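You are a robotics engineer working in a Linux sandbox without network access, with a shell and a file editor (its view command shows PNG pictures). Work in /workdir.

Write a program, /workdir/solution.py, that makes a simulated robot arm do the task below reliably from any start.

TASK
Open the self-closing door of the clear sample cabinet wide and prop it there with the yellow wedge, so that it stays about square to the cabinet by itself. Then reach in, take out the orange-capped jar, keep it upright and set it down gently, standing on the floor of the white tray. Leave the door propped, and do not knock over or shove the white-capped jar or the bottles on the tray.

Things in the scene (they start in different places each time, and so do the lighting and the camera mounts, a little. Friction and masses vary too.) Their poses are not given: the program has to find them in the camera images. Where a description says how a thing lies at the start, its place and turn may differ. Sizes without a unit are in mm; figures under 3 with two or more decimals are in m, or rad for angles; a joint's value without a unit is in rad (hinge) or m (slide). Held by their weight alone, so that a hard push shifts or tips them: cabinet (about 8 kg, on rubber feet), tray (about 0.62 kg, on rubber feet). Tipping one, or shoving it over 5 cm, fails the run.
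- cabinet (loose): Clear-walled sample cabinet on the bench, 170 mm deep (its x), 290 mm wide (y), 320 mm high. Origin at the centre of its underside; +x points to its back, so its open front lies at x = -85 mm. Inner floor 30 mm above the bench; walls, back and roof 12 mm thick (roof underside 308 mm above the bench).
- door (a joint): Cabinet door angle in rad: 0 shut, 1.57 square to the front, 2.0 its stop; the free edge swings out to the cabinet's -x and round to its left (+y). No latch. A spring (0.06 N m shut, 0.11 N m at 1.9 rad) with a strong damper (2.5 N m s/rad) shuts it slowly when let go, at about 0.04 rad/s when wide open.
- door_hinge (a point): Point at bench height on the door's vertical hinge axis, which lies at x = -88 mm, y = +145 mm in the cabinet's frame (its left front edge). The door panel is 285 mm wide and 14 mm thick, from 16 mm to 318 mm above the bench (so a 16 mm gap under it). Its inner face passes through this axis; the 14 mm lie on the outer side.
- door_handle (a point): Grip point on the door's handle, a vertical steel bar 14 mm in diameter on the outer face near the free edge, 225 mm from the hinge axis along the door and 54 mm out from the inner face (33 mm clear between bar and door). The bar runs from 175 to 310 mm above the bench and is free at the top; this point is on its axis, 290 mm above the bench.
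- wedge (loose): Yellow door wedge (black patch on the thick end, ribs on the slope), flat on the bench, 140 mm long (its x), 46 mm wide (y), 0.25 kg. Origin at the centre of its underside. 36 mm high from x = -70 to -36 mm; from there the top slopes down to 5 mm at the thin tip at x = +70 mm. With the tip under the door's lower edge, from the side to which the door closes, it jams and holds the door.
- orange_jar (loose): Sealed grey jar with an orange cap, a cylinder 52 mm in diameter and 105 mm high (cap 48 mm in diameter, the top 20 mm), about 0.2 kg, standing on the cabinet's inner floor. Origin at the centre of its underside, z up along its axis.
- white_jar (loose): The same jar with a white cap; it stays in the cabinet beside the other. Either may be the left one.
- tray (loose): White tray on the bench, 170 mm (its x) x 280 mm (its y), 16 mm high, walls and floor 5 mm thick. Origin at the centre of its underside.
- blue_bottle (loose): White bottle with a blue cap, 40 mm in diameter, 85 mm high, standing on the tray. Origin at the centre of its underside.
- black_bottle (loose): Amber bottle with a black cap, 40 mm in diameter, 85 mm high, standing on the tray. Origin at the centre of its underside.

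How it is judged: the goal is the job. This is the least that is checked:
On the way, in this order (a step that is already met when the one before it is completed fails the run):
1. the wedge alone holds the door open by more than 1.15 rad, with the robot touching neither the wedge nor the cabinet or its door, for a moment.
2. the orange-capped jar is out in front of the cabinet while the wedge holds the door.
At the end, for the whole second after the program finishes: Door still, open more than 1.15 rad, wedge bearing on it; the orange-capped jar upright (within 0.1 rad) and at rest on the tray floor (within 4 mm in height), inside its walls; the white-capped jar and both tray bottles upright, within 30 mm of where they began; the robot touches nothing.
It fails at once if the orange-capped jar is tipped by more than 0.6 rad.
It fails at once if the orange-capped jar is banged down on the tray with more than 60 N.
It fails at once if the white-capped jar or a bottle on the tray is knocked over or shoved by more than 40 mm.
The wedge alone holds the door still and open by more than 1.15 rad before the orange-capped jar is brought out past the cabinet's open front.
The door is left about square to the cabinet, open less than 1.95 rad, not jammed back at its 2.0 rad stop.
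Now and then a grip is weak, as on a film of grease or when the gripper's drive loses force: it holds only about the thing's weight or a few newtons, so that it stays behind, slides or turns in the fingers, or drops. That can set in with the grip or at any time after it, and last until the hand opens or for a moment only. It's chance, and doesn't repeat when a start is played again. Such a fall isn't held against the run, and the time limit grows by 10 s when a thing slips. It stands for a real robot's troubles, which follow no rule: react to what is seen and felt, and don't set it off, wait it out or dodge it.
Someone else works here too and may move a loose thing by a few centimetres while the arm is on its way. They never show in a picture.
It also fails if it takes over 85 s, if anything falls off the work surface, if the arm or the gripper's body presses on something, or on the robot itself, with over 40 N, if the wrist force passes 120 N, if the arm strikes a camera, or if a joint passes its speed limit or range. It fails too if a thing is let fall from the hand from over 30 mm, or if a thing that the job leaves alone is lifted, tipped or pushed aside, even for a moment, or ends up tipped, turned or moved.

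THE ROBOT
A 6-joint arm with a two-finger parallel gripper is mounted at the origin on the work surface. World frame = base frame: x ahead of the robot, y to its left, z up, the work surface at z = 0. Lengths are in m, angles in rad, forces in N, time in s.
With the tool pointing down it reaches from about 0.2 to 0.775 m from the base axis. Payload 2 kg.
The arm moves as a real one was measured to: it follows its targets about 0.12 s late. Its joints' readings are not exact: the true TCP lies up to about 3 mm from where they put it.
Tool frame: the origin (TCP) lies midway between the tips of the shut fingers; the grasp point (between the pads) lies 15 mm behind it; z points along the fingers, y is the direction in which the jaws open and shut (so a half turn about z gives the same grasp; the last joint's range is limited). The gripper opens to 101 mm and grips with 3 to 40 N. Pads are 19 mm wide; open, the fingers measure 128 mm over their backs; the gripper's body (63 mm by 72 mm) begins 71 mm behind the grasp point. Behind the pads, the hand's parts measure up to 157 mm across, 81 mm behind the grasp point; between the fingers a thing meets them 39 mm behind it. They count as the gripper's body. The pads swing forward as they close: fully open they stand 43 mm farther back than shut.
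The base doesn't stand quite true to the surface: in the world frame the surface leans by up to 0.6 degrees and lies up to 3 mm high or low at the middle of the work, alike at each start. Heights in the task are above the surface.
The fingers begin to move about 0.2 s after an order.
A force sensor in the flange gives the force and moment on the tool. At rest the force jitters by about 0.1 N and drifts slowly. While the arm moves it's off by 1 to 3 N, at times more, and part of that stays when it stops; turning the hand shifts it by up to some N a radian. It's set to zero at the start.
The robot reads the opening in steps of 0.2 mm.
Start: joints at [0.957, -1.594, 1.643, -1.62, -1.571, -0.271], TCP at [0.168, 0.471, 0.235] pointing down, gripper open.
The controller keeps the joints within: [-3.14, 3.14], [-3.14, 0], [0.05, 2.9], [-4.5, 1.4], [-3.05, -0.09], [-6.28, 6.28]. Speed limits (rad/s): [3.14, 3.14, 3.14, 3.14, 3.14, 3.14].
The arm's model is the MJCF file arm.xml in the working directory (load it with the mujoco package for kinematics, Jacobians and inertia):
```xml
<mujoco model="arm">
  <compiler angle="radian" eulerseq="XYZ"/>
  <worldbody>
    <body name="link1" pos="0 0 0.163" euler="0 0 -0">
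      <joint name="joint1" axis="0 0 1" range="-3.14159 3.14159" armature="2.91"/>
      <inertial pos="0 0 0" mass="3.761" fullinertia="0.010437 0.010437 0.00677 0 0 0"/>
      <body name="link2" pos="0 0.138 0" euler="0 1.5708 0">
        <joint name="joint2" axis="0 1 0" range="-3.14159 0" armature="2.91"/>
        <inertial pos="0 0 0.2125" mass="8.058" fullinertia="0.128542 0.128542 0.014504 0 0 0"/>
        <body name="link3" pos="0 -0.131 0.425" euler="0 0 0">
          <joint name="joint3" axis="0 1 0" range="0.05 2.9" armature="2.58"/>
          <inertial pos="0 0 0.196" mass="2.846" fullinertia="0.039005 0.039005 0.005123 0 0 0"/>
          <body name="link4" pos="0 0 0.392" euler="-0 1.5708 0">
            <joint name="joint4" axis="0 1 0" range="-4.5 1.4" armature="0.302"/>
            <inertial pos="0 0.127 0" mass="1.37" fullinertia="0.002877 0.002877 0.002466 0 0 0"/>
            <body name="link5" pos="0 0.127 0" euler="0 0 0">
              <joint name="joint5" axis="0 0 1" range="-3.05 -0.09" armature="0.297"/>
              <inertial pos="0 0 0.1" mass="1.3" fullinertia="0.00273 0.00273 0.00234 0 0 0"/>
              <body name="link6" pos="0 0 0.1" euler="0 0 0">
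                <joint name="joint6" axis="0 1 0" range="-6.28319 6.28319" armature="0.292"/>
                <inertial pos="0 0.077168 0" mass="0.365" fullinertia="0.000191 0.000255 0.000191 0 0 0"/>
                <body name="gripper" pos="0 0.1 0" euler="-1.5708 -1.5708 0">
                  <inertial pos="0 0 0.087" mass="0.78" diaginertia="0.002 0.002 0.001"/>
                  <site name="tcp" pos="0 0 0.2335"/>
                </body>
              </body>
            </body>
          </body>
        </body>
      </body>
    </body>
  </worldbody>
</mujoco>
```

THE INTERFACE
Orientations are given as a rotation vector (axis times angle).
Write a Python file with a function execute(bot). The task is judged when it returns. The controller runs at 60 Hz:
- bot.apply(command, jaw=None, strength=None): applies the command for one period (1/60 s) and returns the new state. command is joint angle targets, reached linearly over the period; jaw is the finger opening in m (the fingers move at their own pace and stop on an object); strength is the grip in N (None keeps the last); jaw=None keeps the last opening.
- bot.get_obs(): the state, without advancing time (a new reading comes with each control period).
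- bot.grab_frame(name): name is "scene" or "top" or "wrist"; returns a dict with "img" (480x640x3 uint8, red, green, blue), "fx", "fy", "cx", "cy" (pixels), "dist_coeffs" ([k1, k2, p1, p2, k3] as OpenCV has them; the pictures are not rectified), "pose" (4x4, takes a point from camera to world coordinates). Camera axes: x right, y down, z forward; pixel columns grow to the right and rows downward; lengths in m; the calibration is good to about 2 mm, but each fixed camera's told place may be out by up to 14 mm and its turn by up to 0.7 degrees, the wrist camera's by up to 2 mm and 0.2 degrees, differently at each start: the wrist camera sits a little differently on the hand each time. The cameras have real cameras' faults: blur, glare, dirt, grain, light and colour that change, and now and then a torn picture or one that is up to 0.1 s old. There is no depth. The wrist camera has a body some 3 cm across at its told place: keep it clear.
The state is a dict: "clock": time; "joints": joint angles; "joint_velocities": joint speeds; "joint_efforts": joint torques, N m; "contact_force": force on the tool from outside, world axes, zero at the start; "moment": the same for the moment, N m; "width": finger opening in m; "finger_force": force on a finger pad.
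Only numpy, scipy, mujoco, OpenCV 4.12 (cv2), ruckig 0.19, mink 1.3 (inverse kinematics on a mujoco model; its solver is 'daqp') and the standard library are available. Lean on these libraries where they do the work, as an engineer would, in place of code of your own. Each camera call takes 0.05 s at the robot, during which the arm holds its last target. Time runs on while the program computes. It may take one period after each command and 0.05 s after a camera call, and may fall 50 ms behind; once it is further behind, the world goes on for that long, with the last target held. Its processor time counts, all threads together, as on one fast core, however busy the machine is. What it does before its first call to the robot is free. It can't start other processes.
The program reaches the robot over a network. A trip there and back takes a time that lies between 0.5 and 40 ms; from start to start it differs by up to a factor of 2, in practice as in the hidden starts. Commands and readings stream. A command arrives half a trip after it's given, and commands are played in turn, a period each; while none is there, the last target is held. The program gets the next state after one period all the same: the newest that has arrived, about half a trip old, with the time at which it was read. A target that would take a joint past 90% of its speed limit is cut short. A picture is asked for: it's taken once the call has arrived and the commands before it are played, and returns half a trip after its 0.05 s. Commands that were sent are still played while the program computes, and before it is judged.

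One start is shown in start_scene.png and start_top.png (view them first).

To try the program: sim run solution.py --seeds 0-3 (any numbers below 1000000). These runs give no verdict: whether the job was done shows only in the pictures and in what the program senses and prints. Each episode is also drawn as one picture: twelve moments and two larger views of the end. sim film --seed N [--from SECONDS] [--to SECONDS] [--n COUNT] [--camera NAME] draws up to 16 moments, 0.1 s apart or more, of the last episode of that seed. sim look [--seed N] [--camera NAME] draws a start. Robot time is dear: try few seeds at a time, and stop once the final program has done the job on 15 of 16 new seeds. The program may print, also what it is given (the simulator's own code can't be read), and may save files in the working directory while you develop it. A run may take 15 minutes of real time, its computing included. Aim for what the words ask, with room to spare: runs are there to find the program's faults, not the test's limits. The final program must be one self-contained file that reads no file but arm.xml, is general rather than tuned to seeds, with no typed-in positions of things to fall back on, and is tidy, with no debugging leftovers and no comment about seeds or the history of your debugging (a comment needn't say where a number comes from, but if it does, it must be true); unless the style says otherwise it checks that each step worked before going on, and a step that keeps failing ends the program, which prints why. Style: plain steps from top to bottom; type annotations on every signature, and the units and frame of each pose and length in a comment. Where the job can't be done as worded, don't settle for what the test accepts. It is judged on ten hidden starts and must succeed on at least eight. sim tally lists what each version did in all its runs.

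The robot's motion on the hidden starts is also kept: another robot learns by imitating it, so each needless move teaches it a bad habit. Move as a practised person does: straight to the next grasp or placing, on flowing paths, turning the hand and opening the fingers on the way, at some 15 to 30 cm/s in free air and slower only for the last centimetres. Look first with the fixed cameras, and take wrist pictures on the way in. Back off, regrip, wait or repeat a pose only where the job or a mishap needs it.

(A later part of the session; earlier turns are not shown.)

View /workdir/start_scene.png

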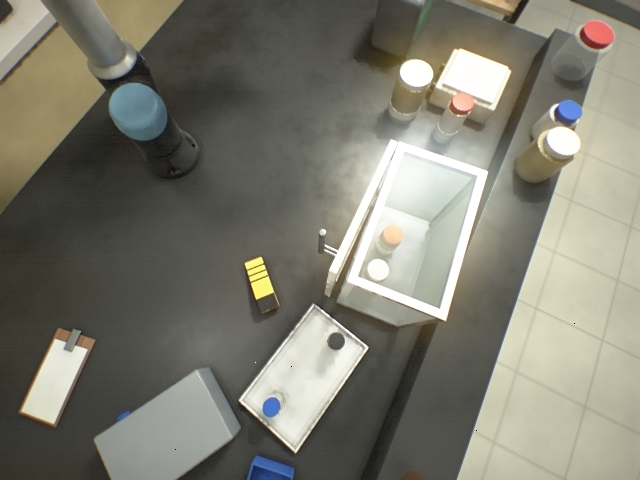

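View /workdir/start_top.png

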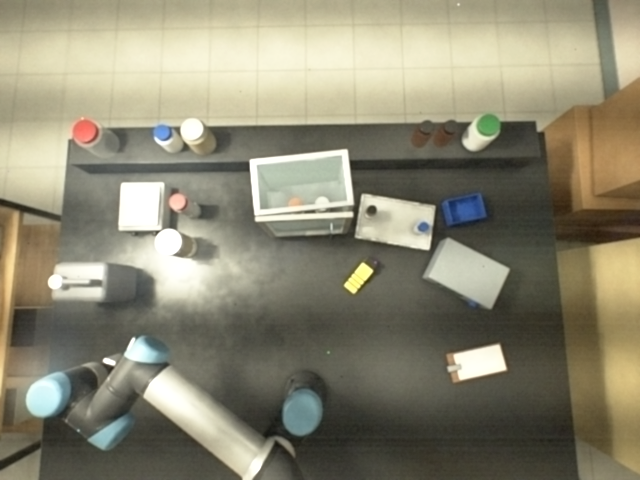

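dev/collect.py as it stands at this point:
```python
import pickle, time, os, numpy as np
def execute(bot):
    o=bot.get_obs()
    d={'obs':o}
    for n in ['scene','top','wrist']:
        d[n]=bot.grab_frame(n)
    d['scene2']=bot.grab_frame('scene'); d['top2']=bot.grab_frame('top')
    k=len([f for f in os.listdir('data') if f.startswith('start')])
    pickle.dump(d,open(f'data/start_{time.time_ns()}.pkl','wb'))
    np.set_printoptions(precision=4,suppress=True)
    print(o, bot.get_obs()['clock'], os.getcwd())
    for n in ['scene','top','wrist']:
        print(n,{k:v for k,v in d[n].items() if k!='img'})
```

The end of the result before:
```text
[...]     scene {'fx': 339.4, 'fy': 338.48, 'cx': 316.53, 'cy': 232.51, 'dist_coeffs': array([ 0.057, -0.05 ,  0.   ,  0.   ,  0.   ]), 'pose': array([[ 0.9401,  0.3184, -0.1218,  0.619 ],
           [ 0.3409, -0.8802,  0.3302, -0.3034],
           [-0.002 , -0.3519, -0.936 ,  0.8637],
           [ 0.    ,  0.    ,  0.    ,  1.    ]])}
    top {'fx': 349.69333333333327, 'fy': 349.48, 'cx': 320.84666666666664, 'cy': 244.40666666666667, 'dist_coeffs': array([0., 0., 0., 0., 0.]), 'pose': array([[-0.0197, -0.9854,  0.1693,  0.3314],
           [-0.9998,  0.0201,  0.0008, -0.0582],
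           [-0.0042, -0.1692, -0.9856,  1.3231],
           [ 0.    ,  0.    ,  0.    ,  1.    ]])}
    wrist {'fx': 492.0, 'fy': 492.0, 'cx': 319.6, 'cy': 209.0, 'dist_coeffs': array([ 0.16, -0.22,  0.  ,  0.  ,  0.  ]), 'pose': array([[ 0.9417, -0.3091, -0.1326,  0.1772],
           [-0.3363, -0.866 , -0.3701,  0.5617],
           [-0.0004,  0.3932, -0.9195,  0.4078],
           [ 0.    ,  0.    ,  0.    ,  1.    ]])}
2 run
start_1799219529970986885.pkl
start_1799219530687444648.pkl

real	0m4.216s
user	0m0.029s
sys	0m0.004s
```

```bash
cd /workdir; sim run dev/collect.py --seeds 2-15 | grep -c ran; ls data | wc -l
cat > dev/mont.py <<'E'
import pickle,glob,cv2,numpy as np
fs=sorted(glob.glob('data/start_*.pkl'))
D=[pickle.load(open(f,'rb')) for f in fs]
for n,(x0,x1,y0,y1) in {'scene':(160,560,60,460),'top':(130,530,80,380)}.items():
    ims=[d[n]['img'][y0:y1,x0:x1,::-1] for d in D]
    cv2.imwrite(f'pics/m_{n}.png',np.vstack([np.hstack(ims[i:i+4]) for i in range(0,16,4)]))
E
python dev/mont.py
```

View /workdir/pics/m_scene.png

View /workdir/pics/m_top.png

```text
14
16
```

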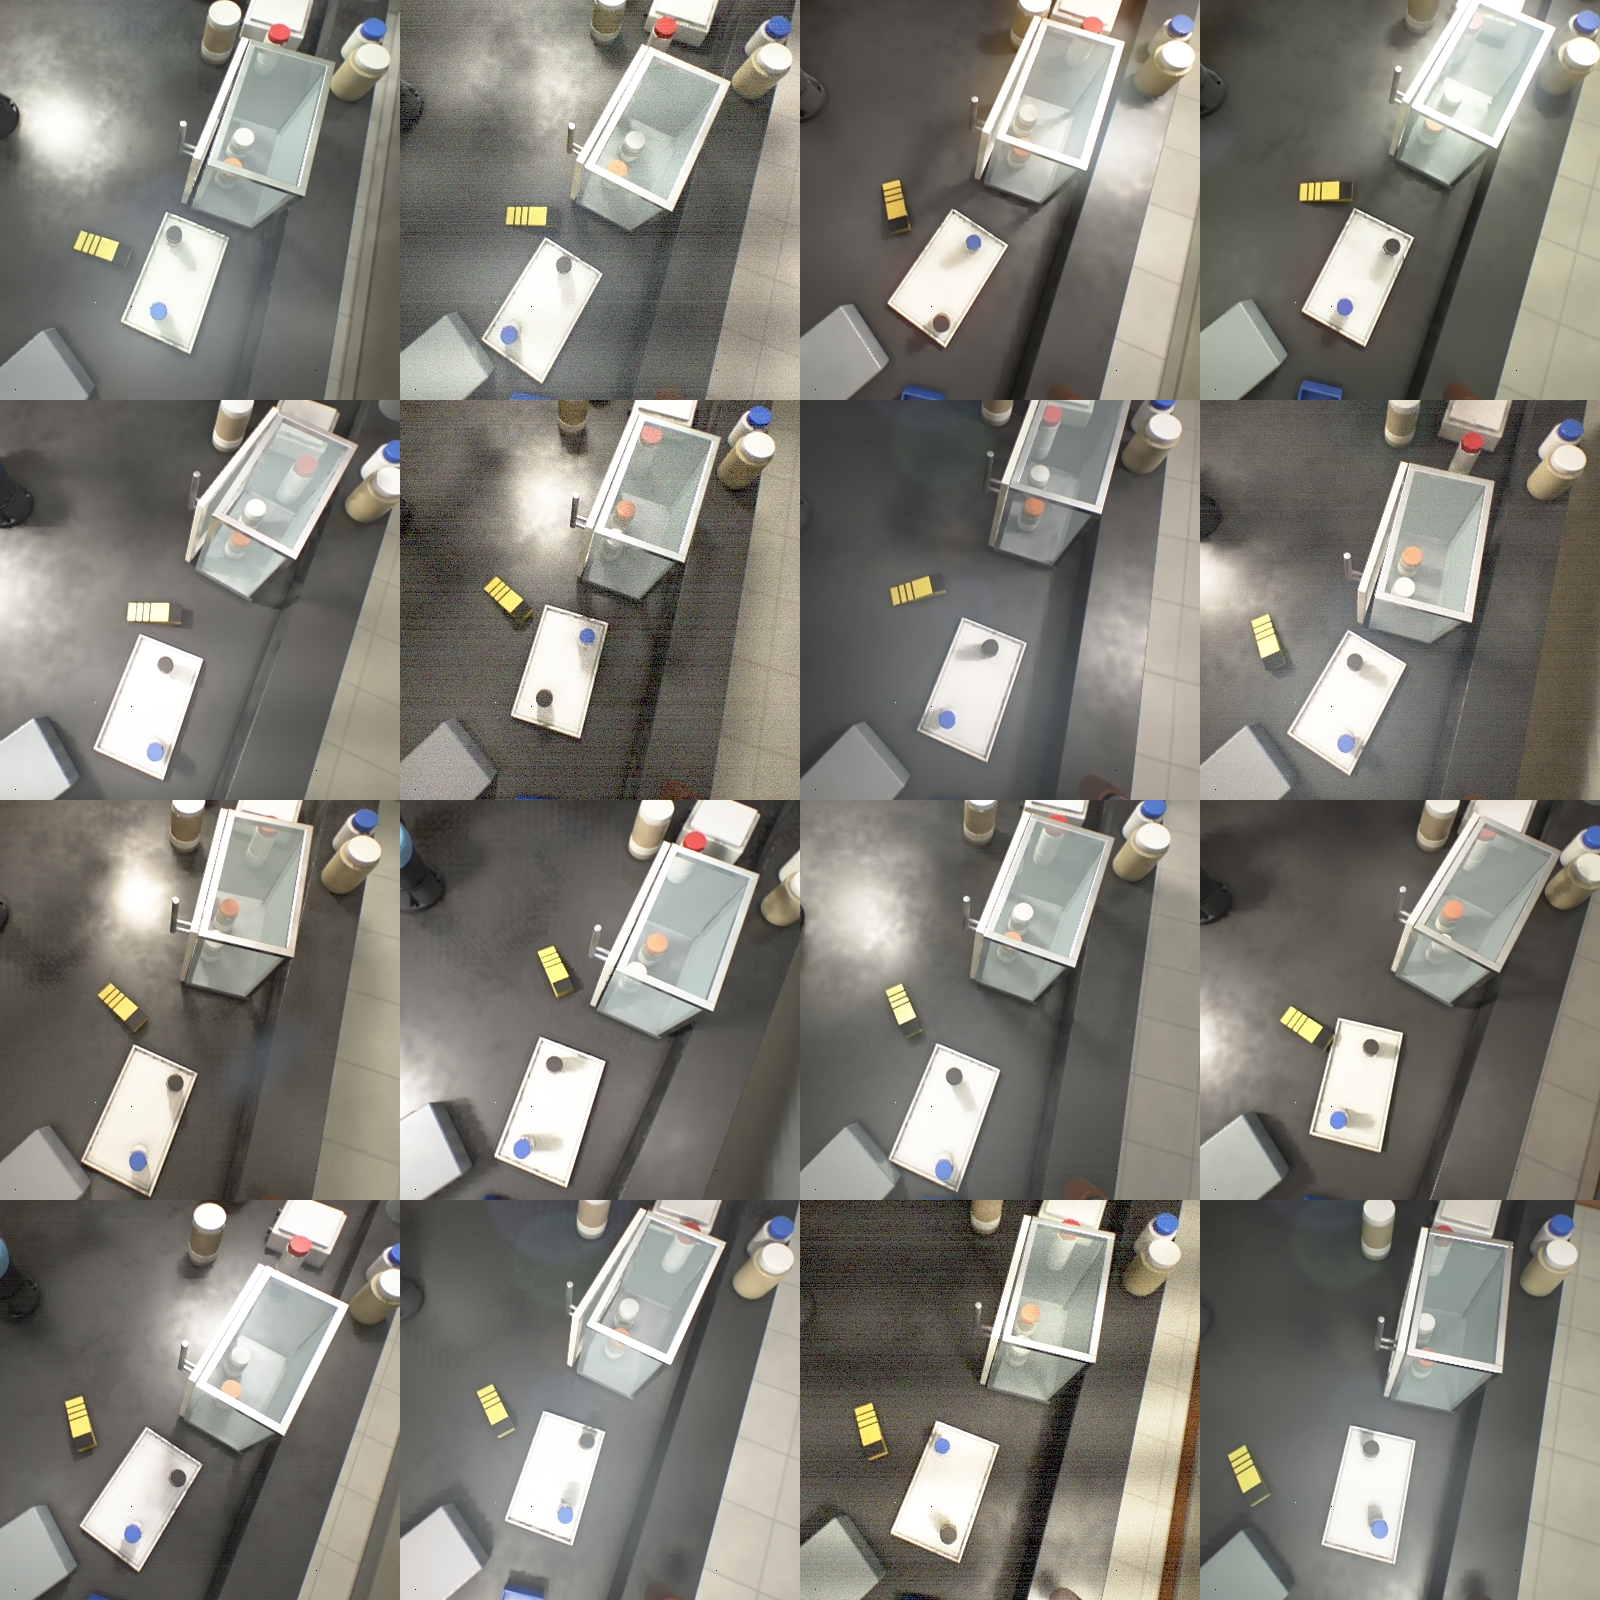

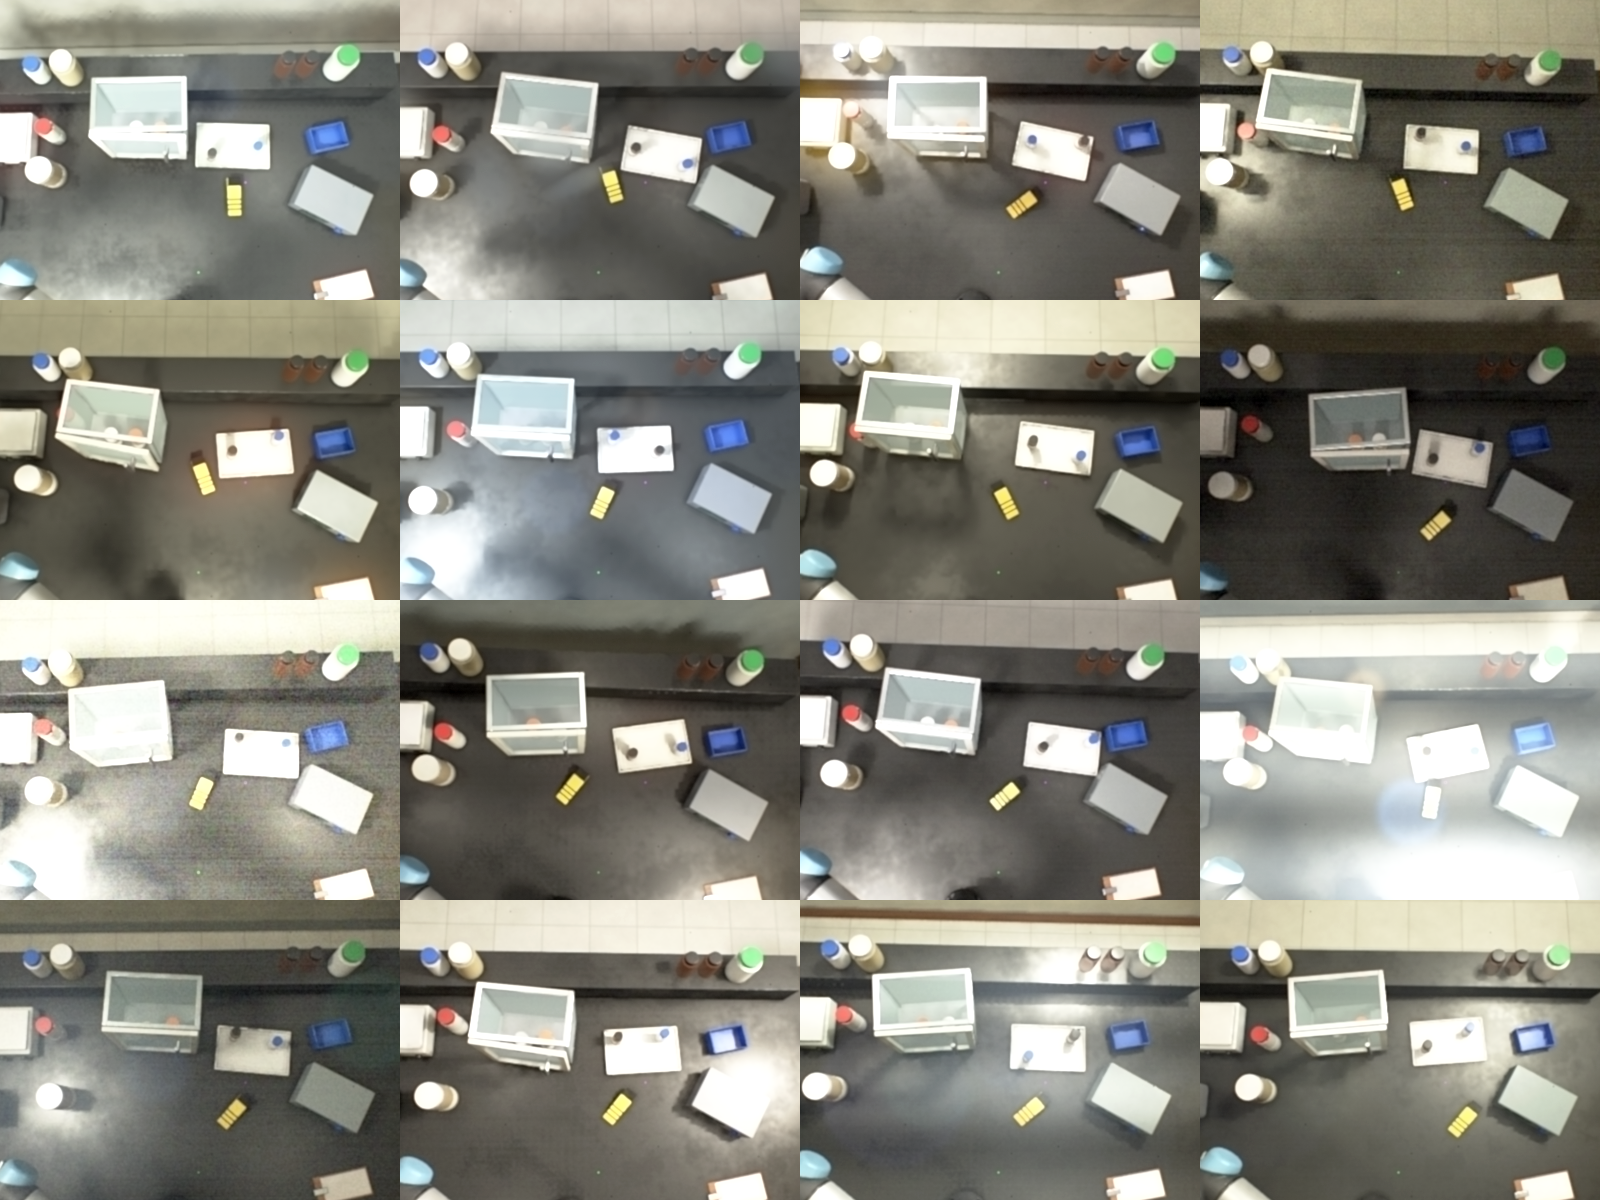

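```bash
cd /workdir; cat > dev/z.py <<'E'
import pickle,glob,cv2,numpy as np
fs=sorted(glob.glob('data/start_*.pkl'))
D=[pickle.load(open(f,'rb')) for f in fs]
a=cv2.resize(D[7]['scene']['img'][110:370,240:480,::-1],None,fx=4,fy=4,interpolation=cv2.INTER_CUBIC)
b=cv2.resize(D[4]['scene']['img'][50:310,280:520,::-1],None,fx=4,fy=4,interpolation=cv2.INTER_CUBIC)
cv2.imwrite('pics/z.png',np.hstack([a,b]))
import mujoco
m=mujoco.MjModel.from_xml_path('arm.xml');d=mujoco.MjData(m)
np.set_printoptions(precision=4,suppress=True)
for x in D[:4]:
    d.qpos[:]=x['obs']['joints'];mujoco.mj_forward(m,d)
    T=np.eye(4);T[:3,:3]=d.site_xmat[0].reshape(3,3);T[:3,3]=d.site_xpos[0]
    print(np.linalg.inv(T)@x['wrist']['pose'])
print(T, d.xpos)
E
python dev/z.py
```

View /workdir/pics/z.png

```text
[[-0.0002 -0.9195 -0.3932  0.0886]
 [ 1.     -0.     -0.0005 -0.0219]
 [ 0.0004 -0.3932  0.9195 -0.1728]
 [ 0.      0.      0.      1.    ]]
[[-0.0002 -0.9195 -0.3932  0.0886]
 [ 1.     -0.     -0.0005 -0.0219]
 [ 0.0004 -0.3932  0.9195 -0.1728]
 [ 0.      0.      0.      1.    ]]
[[-0.0002 -0.9195 -0.3932  0.0886]
 [ 1.     -0.     -0.0005 -0.0219]
 [ 0.0004 -0.3932  0.9195 -0.1728]
 [ 0.      0.      0.      1.    ]]
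[[-0.0002 -0.9195 -0.3932  0.0886]
 [ 1.     -0.     -0.0005 -0.0219]
 [ 0.0005 -0.3932  0.9195 -0.1728]
 [ 0.      0.      0.      1.    ]]
[[ 0.3361  0.9418  0.      0.168 ]
 [ 0.9418 -0.3361 -0.      0.4709]
 [-0.      0.     -1.      0.235 ]
 [ 0.      0.      0.      1.    ]] [[ 0.      0.      0.    ]
 [ 0.      0.      0.163 ]
 [-0.1128  0.0795  0.163 ]
 [-0.0114 -0.004   0.5879]
 [ 0.2142  0.316   0.5685]
 [ 0.1104  0.3892  0.5685]
 [ 0.168   0.4709  0.5685]
 [ 0.168   0.4709  0.4685]]
```

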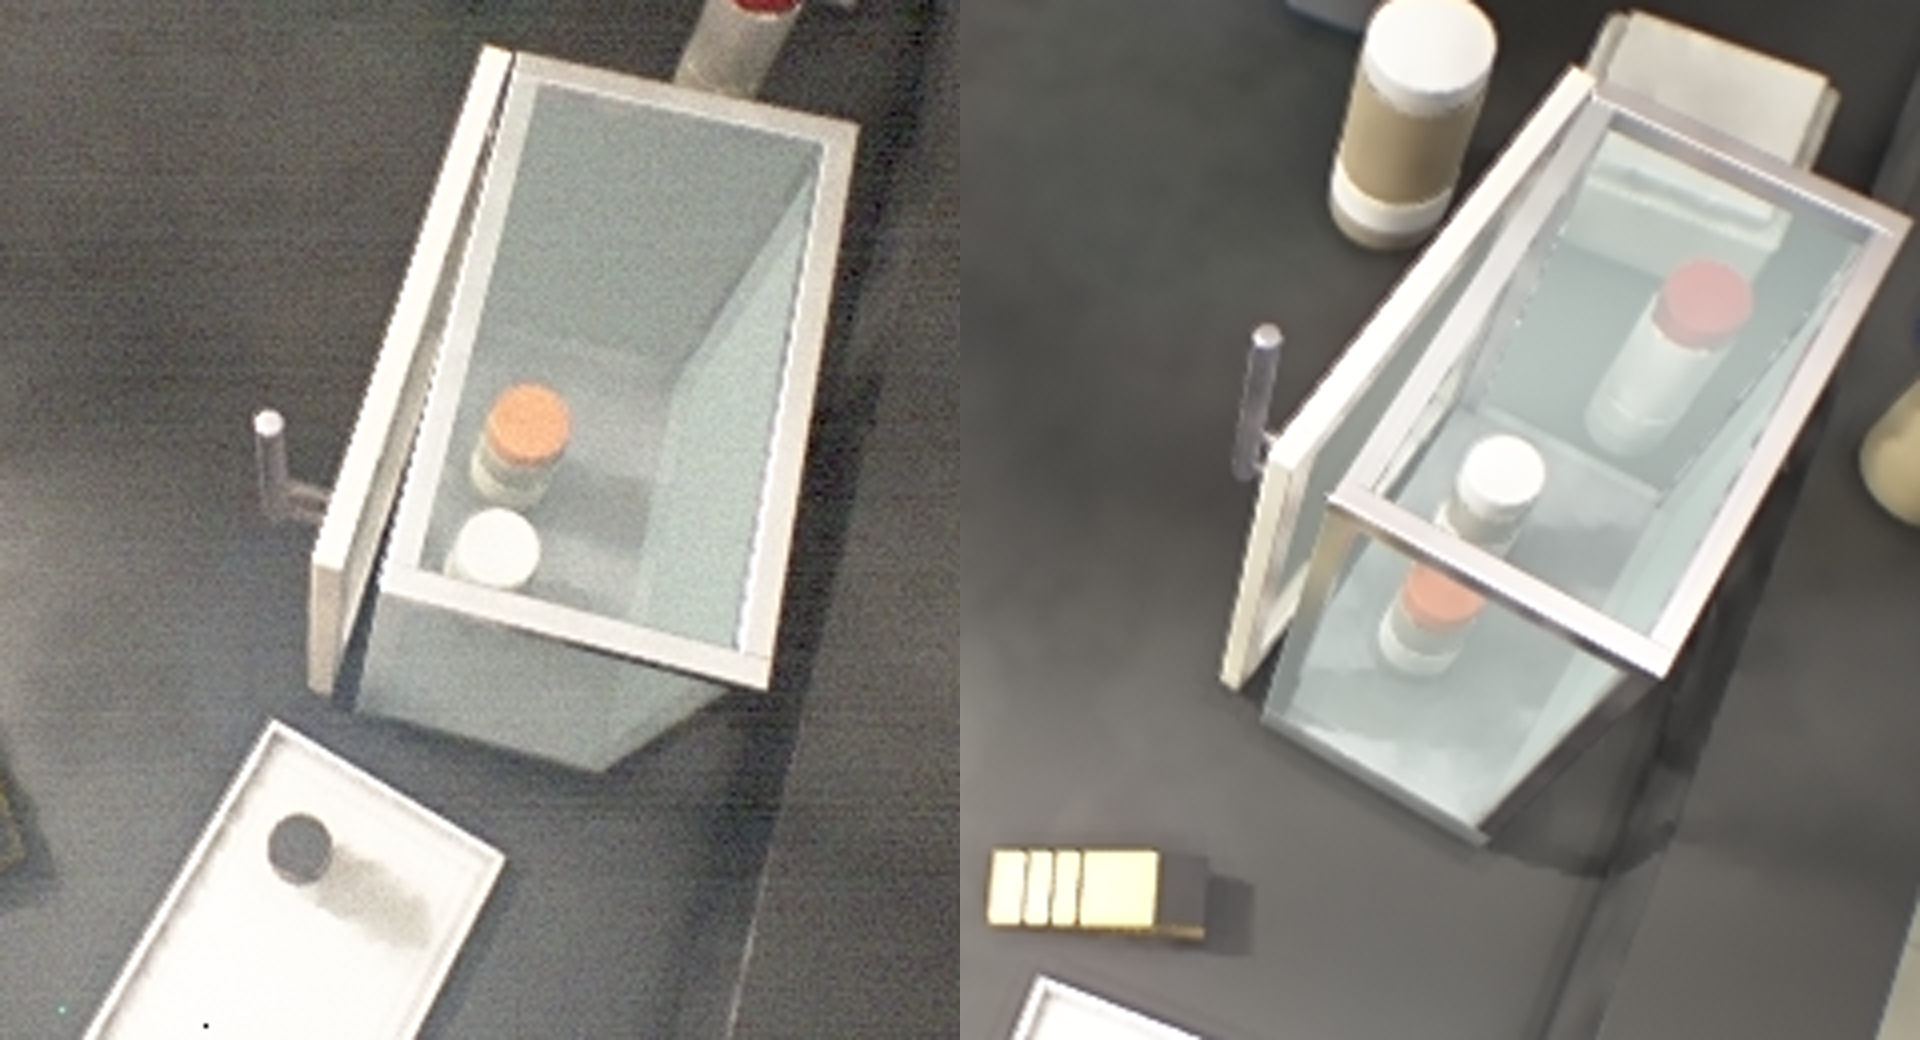

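```bash
cd /workdir; cat > dev/vis.py <<'E'
from __future__ import annotations
import cv2, numpy as np
from typing import Callable
Array=np.ndarray

def heading(a): return np.array([np.cos(a),np.sin(a),0.0])
def place(pose, pts):
    c,s=np.cos(pose[3]),np.sin(pose[3])
    return np.asarray(pts,float)@np.array([[c,s,0],[-s,c,0],[0,0,1]])+pose[:3]

class View:
    def __init__(self,frame):
        self.rgb=frame['img']
        self.f=np.array([frame['fx'],frame['fy']]); self.c=np.array([frame['cx'],frame['cy']])
        self.dist=np.asarray(frame['dist_coeffs'],float)
        pose=np.asarray(frame['pose']); self.R=pose[:3,:3]; self.origin=pose[:3,3].copy()
        self.smooth=cv2.GaussianBlur(self.rgb,(0,0),1.0).astype(np.float32)
        self.grey=cv2.cvtColor(self.smooth,cv2.COLOR_RGB2GRAY)
    def project(self,pts):
        p=(pts-self.origin)@self.R
        n=p[...,:2]/np.maximum(p[...,2:],1e-3)
        r2=np.minimum((n*n).sum(-1,keepdims=True),1.2)
        return n*(1+r2*(self.dist[0]+r2*(self.dist[1]+r2*self.dist[4])))*self.f+self.c
    def hit(self,px,z):
        K=np.array([[self.f[0],0,self.c[0]],[0,self.f[1],self.c[1]],[0,0,1]])
        n=cv2.undistortPoints(np.asarray(px,float).reshape(-1,1,2),K,self.dist)[:,0]
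        d=np.c_[n,np.ones(len(n))]@self.R.T
        return self.origin+d*((z-self.origin[2])/d[:,2:])
def sample(img,px):
    return cv2.remap(img,px.astype(np.float32),None,cv2.INTER_LINEAR,borderMode=cv2.BORDER_REPLICATE)

def outline(corners,step):
    """closed polygon -> (n,2,3) short pieces"""
    out=[]
    for a,b in zip(corners,np.roll(corners,-1,0)): out.append(edge(a,b,step))
    return np.concatenate(out)
def edge(a,b,step):
    a,b=np.asarray(a,float),np.asarray(b,float)
    n=max(2,int(np.linalg.norm(b-a)/step)); t=np.linspace(0.03,0.97,n+1)[:,None]
    p=a+t*(b-a)
    return np.stack([p[:-1],p[1:]],1)
def rect(x0,x1,y0,y1,z): return np.array([[x0,y0,z],[x1,y0,z],[x1,y1,z],[x0,y1,z]])

def search(view,img,edges,box,yaws,cell,soft):
    z=edges[...,2].mean()
    r=np.abs(np.linalg.norm(edges[...,:2],axis=-1)).max()+2*cell
    k=int(r/cell)+1
    xs=np.arange(box[0]-k*cell,box[1]+k*cell,cell); ys=np.arange(box[2]-k*cell,box[3]+k*cell,cell)
    g=np.stack([*np.meshgrid(xs,ys,indexing='ij'),np.full((len(xs),len(ys)),z)],-1)
    m=cv2.GaussianBlur(sample(img,view.project(g)),(0,0),0.8)
    gx,gy=np.gradient(m)
    n=np.hypot(gx,gy)+soft
    gx/=n; gy/=n
    nx,ny=len(xs)-2*k,len(ys)-2*k
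    best=(-1,None)
    for yaw in yaws:
        e=place(np.array([0,0,0,yaw]),edges)
        mid=np.rint(e.mean(1)[:,:2]/cell).astype(int)+k
        t=e[:,1,:2]-e[:,0,:2]; t/=np.linalg.norm(t,axis=1,keepdims=True)
        s=np.zeros((nx,ny),np.float32)
        for (i,j),(tx,ty) in zip(mid.tolist(),t.tolist()):
            s+=tx*gy[i:i+nx,j:j+ny]-ty*gx[i:i+nx,j:j+ny]
        i,j=np.unravel_index(s.argmax(),s.shape)
        if s[i,j]/len(e)>best[0]: best=(s[i,j]/len(e),np.array([xs[i+k],ys[j+k],0,yaw]))
    return best

def refine(view,img,model,guess,sigma,reaches,contrast=2.0):
    p=np.array(guess,float); sigma=np.asarray(sigma,float)
    for reach in reaches:
        px=view.project(model(p)); mid=px.mean(1); t=px[:,1]-px[:,0]
        n=np.c_[t[:,1],-t[:,0]]/np.linalg.norm(t,axis=1,keepdims=True)
        off=np.arange(-reach-1,reach+1.1,0.5)
        prof=sum(sample(img,(mid+a*t)[:,None]+off[:,None]*n[:,None]) for a in(-.33,0,.33))/3
        g=(prof[:,4:]-prof[:,:-4])/2; off=off[2:-2]
        k=(g*np.exp(-0.5*(off/reach)**2)).argmax(1)
        rows=np.arange(len(k)); kk=np.clip(k,1,len(off)-2)
        a,b,c=g[rows,kk-1],g[rows,kk],g[rows,kk+1]
        d=off[kk]+0.25*np.clip((a-c)/np.minimum(a-2*b+c,-1e-6),-2,2)
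        inside=((mid>3)&(mid<[636,476])).all(1)
        ok=inside&(b>contrast)&(k==kk)
        J=np.stack([((view.project(model(p+1e-4*e)).mean(1)-mid)*n).sum(1)/1e-4 for e in np.eye(len(p))],1)
        dp=np.zeros(len(p))
        for scale in np.geomspace(reach,max(.7,reach/6),5):
            w=ok/(1+((d-J@dp)/scale)**2)**2/4
            dp=np.linalg.solve((J.T*w)@J+np.diag(sigma**-2.),(J.T*w)@d+(guess-p)/sigma**2)
        p=p+dp
    good=ok&(np.abs(d-J@dp)<1.5)
    return p,good.sum()/max(inside.sum(),1),good

HINGE=np.array([-0.088,0.145,0])
ROOF=outline(rect(-.085,.085,-.145,.145,.32),.01)
DOOR=outline(rect(-.014,0,-.285,0,.318),.01)
TRAY=outline(rect(-.085,.085,-.14,.14,.016),.01)
WEDGE=outline(np.array([[-.036,-.023,.036],[.07,-.023,.005],[.07,.023,.005],[-.036,.023,.036]]),.005)
def door_pose(cab,a): return np.r_[place(cab,HINGE),cab[3]-a]
def cab_model(p): return np.concatenate([place(p,ROOF),place(door_pose(p,p[4]),DOOR)])
def draw(im,view,e,col=(0,0,255),s=1,good=None):
    for i,(a,b) in enumerate((view.project(e)+.5)*s-.5):
        cv2.line(im,tuple(np.rint(a*16).astype(int).tolist()),tuple(np.rint(b*16).astype(int).tolist()),col if good is None or good[i] else (255,0,0),1,cv2.LINE_AA,4)
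E
cat > dev/t1.py <<'E'
import sys;sys.path.insert(0,'dev')
from vis import *
import pickle,glob,time
np.set_printoptions(precision=3,suppress=True,linewidth=200)
D=[pickle.load(open(f,'rb')) for f in sorted(glob.glob('data/start_*.pkl'))]
ims=[]
for i,d in enumerate(D):
  for n in ['scene','top']:
    t0=time.time()
    v=View(d[n])
    s,c=search(v,v.grey,ROOF,(.5,.85,-.2,.3),np.arange(-.45,.46,.03),.004,3.)
    best=None
    for a in (0.02,.1,.18,.26):
        r=refine(v,v.grey,cab_model,np.r_[c,a],[.01,.01,.005,.05,.1],(4,3,2))
        if best is None or r[1]>best[1]: best=r
    p,q,good=best
    st,tr=search(v,v.grey,TRAY,(.4,.8,-.55,-.1),np.arange(-.6,.61,.04),.004,3.)
    tr,qt,gt=refine(v,v.grey,lambda p:place(p,TRAY),tr,[.01,.01,.003,.05],(4,3,2))
    yel=v.smooth@np.float32([.7,.7,-1])
    sw,w=search(v,yel,WEDGE[::2],(.25,.7,-.4,.1),np.arange(-np.pi,np.pi,.1),.004,6.)
    w,qw,gw=refine(v,yel,lambda p:place(p,WEDGE),w,[.01,.01,.003,.1],(4,3,2))
    print(i,n[:3],'%.2f %.2f'%(s,q),p,'| %.2f %.2f'%(st,qt),tr,'| %.2f %.2f'%(sw,qw),w,'%.2f'%(time.time()-t0))
    if n=='scene':
        im=v.rgb[...,::-1].copy(); draw(im,v,cab_model(p),good=good);draw(im,v,place(tr,TRAY));draw(im,v,place(w,WEDGE))
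        ims.append(im[40:440,160:560])
cv2.imwrite('pics/z.png',np.vstack([np.hstack(ims[i:i+4]) for i in range(0,16,4)]))
E
python dev/t1.py
```

View /workdir/pics/z.png

```text
0 sce 0.76 0.95 [ 0.709  0.079 -0.005 -0.006  0.036] | 0.91 1.00 [ 0.645 -0.237 -0.001 -0.047] | 0.84 0.84 [ 0.412 -0.237  0.     0.061] 0.11
0 top 0.74 0.67 [ 0.693  0.097  0.002 -0.003  0.082] | 0.92 0.98 [ 0.628 -0.218  0.001 -0.042] | 0.78 0.85 [ 0.434 -0.217  0.    -3.158] 0.11
1 sce 0.85 1.00 [ 0.686  0.048  0.006 -0.128  0.014] | 0.92 1.00 [ 0.592 -0.351  0.002 -0.194] | 0.86 0.95 [ 0.455 -0.169 -0.     0.374] 0.11
1 top 0.63 0.87 [ 0.7    0.05   0.002 -0.118  0.025] | 0.92 1.00 [ 0.606 -0.349  0.001 -0.198] | 0.80 0.85 [ 0.472 -0.163  0.     0.265] 0.11
2 sce 0.87 1.00 [ 0.677  0.114 -0.006  0.025  0.039] | 0.94 1.00 [ 0.6   -0.281 -0.    -0.195] | 0.84 0.82 [ 0.381 -0.147  0.    -0.964] 0.11
2 top 0.71 0.64 [0.682 0.108 0.002 0.017 0.056] | 0.90 0.88 [ 0.601 -0.298  0.    -0.2  ] | 0.78 1.00 [ 0.403 -0.19   0.     2.248] 0.11
3 sce 0.71 0.89 [ 0.696  0.175  0.    -0.108  0.017] | 0.93 1.00 [ 0.623 -0.267 -0.001 -0.061] | 0.87 0.94 [ 0.432 -0.128 -0.     0.493] 0.11
3 top 0.80 0.98 [ 0.717  0.175  0.002 -0.1    0.035] | 0.90 0.97 [ 0.641 -0.278  0.    -0.077] | 0.80 0.85 [ 0.444 -0.133  0.     0.363] 0.11
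4 sce 0.72 0.92 [ 0.674  0.194  0.002 -0.105  0.075] | 0.92 1.00 [ 0.613 -0.301  0.002  0.087] | 0.75 0.79 [ 0.495 -0.116  0.     0.433] 0.11
4 top 0.87 0.91 [ 0.673  0.189 -0.002 -0.122  0.08 ] | 0.91 1.00 [ 0.605 -0.299  0.001  0.075] | 0.74 0.71 [ 0.498 -0.109  0.     0.381] 0.11
5 sce 0.85 0.93 [ 0.693  0.123 -0.003 -0.048  0.011] | 0.93 1.00 [ 0.616 -0.254  0.001  0.029] | 0.85 0.85 [ 0.404 -0.123 -0.    -0.418] 0.11
5 top 0.64 0.66 [ 0.691  0.121  0.    -0.054  0.034] | 0.91 0.99 [ 0.608 -0.25   0.001  0.024] | 0.79 0.73 [ 0.401 -0.113  0.    -0.424] 0.11
6 sce 0.43 0.27 [ 0.848 -0.171 -0.    -0.005  0.101] | 0.91 1.00 [ 0.625 -0.288  0.    -0.119] | 0.84 0.98 [ 0.4   -0.118 -0.     0.641] 0.11
6 top 0.67 0.74 [ 0.692  0.195  0.002 -0.048  0.032] | 0.91 1.00 [ 0.636 -0.294  0.001 -0.116] | 0.80 0.95 [ 0.405 -0.125  0.     0.469] 0.11
7 sce 0.90 1.00 [0.663 0.022 0.003 0.096 0.056] | 0.91 1.00 [ 0.602 -0.309  0.002 -0.172] | 0.82 0.69 [ 0.342 -0.234 -0.    -0.856] 0.11
7 top 0.83 1.00 [0.653 0.014 0.003 0.093 0.054] | 0.89 1.00 [ 0.593 -0.318  0.001 -0.164] | 0.77 0.85 [ 0.327 -0.238  0.    -0.85 ] 0.11
8 sce 0.71 0.99 [ 0.676  0.148 -0.     0.076  0.007] | 0.93 1.00 [ 0.6   -0.341  0.001 -0.087] | 0.86 0.85 [ 0.429 -0.097  0.    -0.412] 0.11
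8 top 0.62 0.41 [0.699 0.149 0.001 0.073 0.043] | 0.88 0.50 [ 0.623 -0.339  0.    -0.091] | 0.71 0.53 [ 0.465 -0.1    0.    -0.421] 0.11
9 sce 0.84 1.00 [ 0.713  0.084 -0.009  0.076  0.018] | 0.94 1.00 [ 0.654 -0.327  0.001  0.162] | 0.85 0.69 [ 0.459 -0.008  0.    -0.638] 0.11
9 top 0.85 1.00 [0.703 0.079 0.003 0.079 0.03 ] | 0.92 1.00 [ 0.64  -0.329  0.001  0.159] | 0.81 1.00 [ 0.479 -0.031  0.     2.455] 0.11
10 sce 0.61 1.00 [ 0.694  0.118  0.002 -0.092  0.008] | 0.92 1.00 [ 0.611 -0.35   0.002 -0.115] | 0.82 0.84 [ 0.408 -0.113  0.    -0.868] 0.11
10 top 0.61 0.61 [ 0.688  0.108  0.002 -0.095  0.027] | 0.92 1.00 [ 0.603 -0.356  0.001 -0.119] | 0.78 0.85 [ 0.403 -0.121  0.    -0.84 ] 0.11
11 sce 0.54 0.51 [ 0.669  0.147 -0.006 -0.124  0.125] | 0.93 1.00 [ 0.603 -0.281  0.     0.198] | 0.86 0.84 [ 0.403 -0.213  0.    -0.141] 0.11
11 top 0.53 0.45 [ 0.681  0.15   0.001 -0.11   0.256] | 0.74 0.52 [ 0.589 -0.269  0.     0.186] | 0.44 0.50 [ 0.383 -0.207  0.    -0.248] 0.11
12 sce 0.78 0.99 [ 0.702  0.044 -0.002 -0.062  0.006] | 0.93 1.00 [ 0.601 -0.307  0.001 -0.104] | 0.85 0.74 [ 0.355 -0.211 -0.    -0.784] 0.11
12 top 0.69 1.00 [ 0.72   0.052  0.001 -0.049  0.02 ] | 0.86 0.99 [ 0.618 -0.299  0.001 -0.104] | 0.77 0.85 [ 0.368 -0.201  0.    -0.755] 0.11
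13 sce 0.80 0.95 [ 0.667  0.126 -0.009 -0.087  0.05 ] | 0.91 1.00 [ 0.623 -0.281 -0.001  0.067] | 0.84 0.82 [ 0.382 -0.168  0.    -0.727] 0.11
13 top 0.84 0.82 [ 0.664  0.135  0.003 -0.093  0.06 ] | 0.90 0.99 [ 0.618 -0.269  0.001  0.04 ] | 0.79 1.00 [ 0.406 -0.18   0.     2.45 ] 0.11
14 sce 0.78 0.95 [ 0.687  0.136 -0.001  0.099  0.014] | 0.94 1.00 [ 0.608 -0.286  0.001 -0.01 ] | 0.86 1.00 [ 0.374 -0.228  0.     2.297] 0.11
14 top 0.82 0.89 [0.689 0.143 0.    0.114 0.027] | 0.85 0.99 [ 0.611 -0.286  0.001 -0.009] | 0.75 0.76 [ 0.352 -0.199  0.    -0.825] 0.11
15 sce 0.63 0.91 [ 0.694  0.102 -0.004  0.098  0.002] | 0.91 1.00 [ 0.641 -0.276 -0.001  0.083] | 0.85 0.82 [ 0.33  -0.316 -0.    -0.805] 0.11
15 top 0.75 0.99 [0.698 0.113 0.001 0.121 0.022] | 0.83 1.00 [ 0.645 -0.268  0.001  0.089] | 0.78 1.00 [ 0.351 -0.329  0.     2.453] 0.11
```

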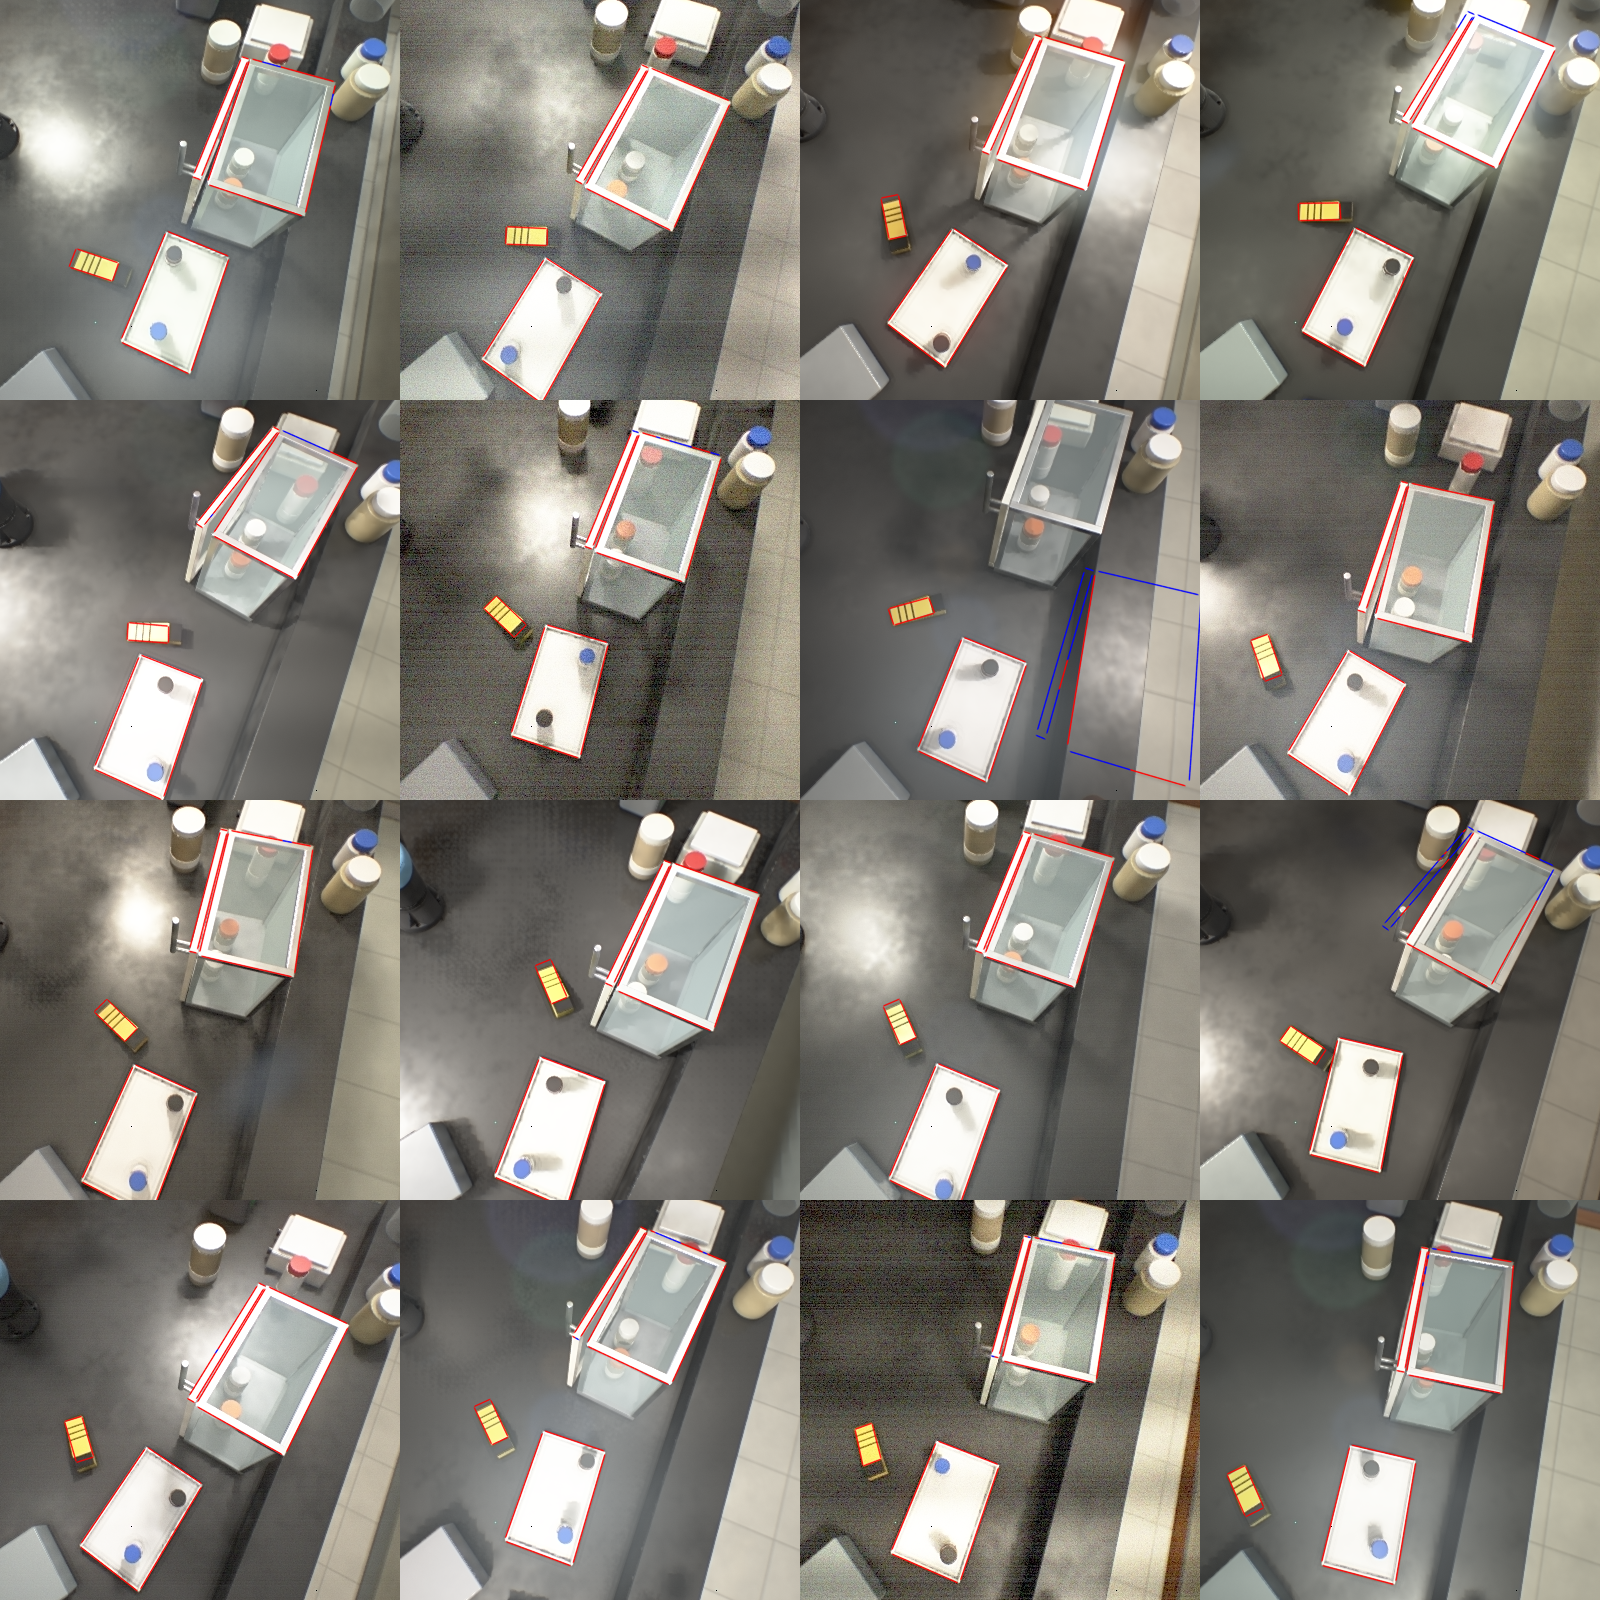

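```bash
cd /workdir; cat > dev/arm.py <<'E'
import mink, mujoco, numpy as np
from collections import deque
from scipy.spatial.transform import Rotation
DT=1/60
class Arm:
    def __init__(self,bot):
        self.bot=bot
        model=mujoco.MjModel.from_xml_path('arm.xml')
        self.config=mink.Configuration(model)
        self.task=mink.FrameTask('tcp','site',1.0,0.3)
        self.limits=[mink.ConfigurationLimit(model)]
        self.kernel=np.hanning(32)[1:-1]; self.kernel/=self.kernel.sum()
        self.state=bot.get_obs()
        self.config.update(self.state['joints'])
        T=self.config.get_transform_frame_to_world('tcp','site').as_matrix()
        self.goal=np.r_[T[:3,3],np.arctan2(T[1,0],T[0,0]),0.]
        self.recent=deque([self.goal]*len(self.kernel),maxlen=len(self.kernel))
        self.jaw=None;self.strength=None
    def step(self,goal):
        self.goal=goal; self.recent.append(goal)
        p=self.kernel@np.array(self.recent)
        R=Rotation.from_euler('ZYX',[p[3],p[4],np.pi]).as_matrix()
        self.task.set_target(mink.SE3.from_rotation_and_translation(mink.SO3.from_matrix(R),p[:3]))
        for _ in range(2):
            self.config.integrate_inplace(mink.solve_ik(self.config,[self.task],DT,'daqp',1e-6,limits=self.limits),DT)
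        self.state=self.bot.apply(self.config.q,self.jaw,self.strength)
    def glide(self,goal,speed=.28):
        goal=np.asarray(goal,float);start=self.goal;d=goal-start
        n=int(max(np.linalg.norm(d[:3])/speed,np.linalg.norm(d[3:])/1.3)/DT)+1
        for i in range(1,n+1): self.step(start+d*i/n)
    def hold(self,t):
        for _ in range(int(t/DT)): self.step(self.goal)
E
cat > dev/ex1.py <<'E'
import pickle,time
def execute(bot):
    arm=Arm(bot); L={}
    v=View(bot.grab_frame('top'))
    s,c=search(v,v.grey,ROOF,(.5,.85,-.2,.3),np.arange(-.45,.46,.03),.004,3.)
    c,q,_=refine(v,v.grey,cab_model,np.r_[c,.04],[.01,.01,.005,.05,.1],(4,3,2))
    print(c,q); L['cab']=c
    h=place(door_pose(c,c[4]),[-.054,-.225,.29]); yaw=c[3]+np.pi/2
    def shot(n,cam='wrist'):
        arm.hold(.8); L[n]=bot.grab_frame(cam); L[n]['obs']=bot.get_obs()
    arm.jaw=.04
    arm.glide([h[0]-.02,h[1]+.09,.41,yaw,0]); shot('h1')
    arm.glide([h[0],h[1]+.02,.37,yaw,0]); shot('h2')
    arm.glide([.41,-.17,.3,0,0]); arm.jaw=.075; shot('w1')
    arm.glide([.41,-.17,.15,0,0]); shot('w2')
    arm.glide([.5,-.2,.45,0,0])
    arm.glide([.64,-.24,.68,0,-1.4]); 
    for w in (.1,.076,.052,.03,.0):
        arm.jaw=w; arm.hold(.2); shot('g%d'%(w*1000),'scene'); print(w,arm.state['width'])
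    arm.glide([.64,-.24,.68,0,-1.4]); 
    pickle.dump(L,open(f'data/ex1_{time.time_ns()}.pkl','wb'))
E
sed -i 's/arm.glide(\[.64,-.24,.68,0,-1.4\]); $/arm.glide([.64,-.24,.62,0,-1.4])/' dev/ex1.py
cat dev/vis.py dev/arm.py dev/ex1.py > dev/run.py; sim run dev/run.py --seeds 7
```

```text
seed 7: ran (16.12 s)
  peaks (forces smoothed over 0.04 s; joint_speed as a share of its limit): {'wrist_N': 1.07, 'joint_speed': 0.77}
  printed:
    [ 0.69226801  0.1948941   0.00251536 -0.04784017  0.03169876] 0.74
    0.1 0.1
    0.076 0.07600000000000001
    0.052 0.052000000000000005
    0.03 0.029920000000000002
    0.0 -0.0
seed 7 drawn, picture: /workdir/pics/film_17_7.png
1 run
```

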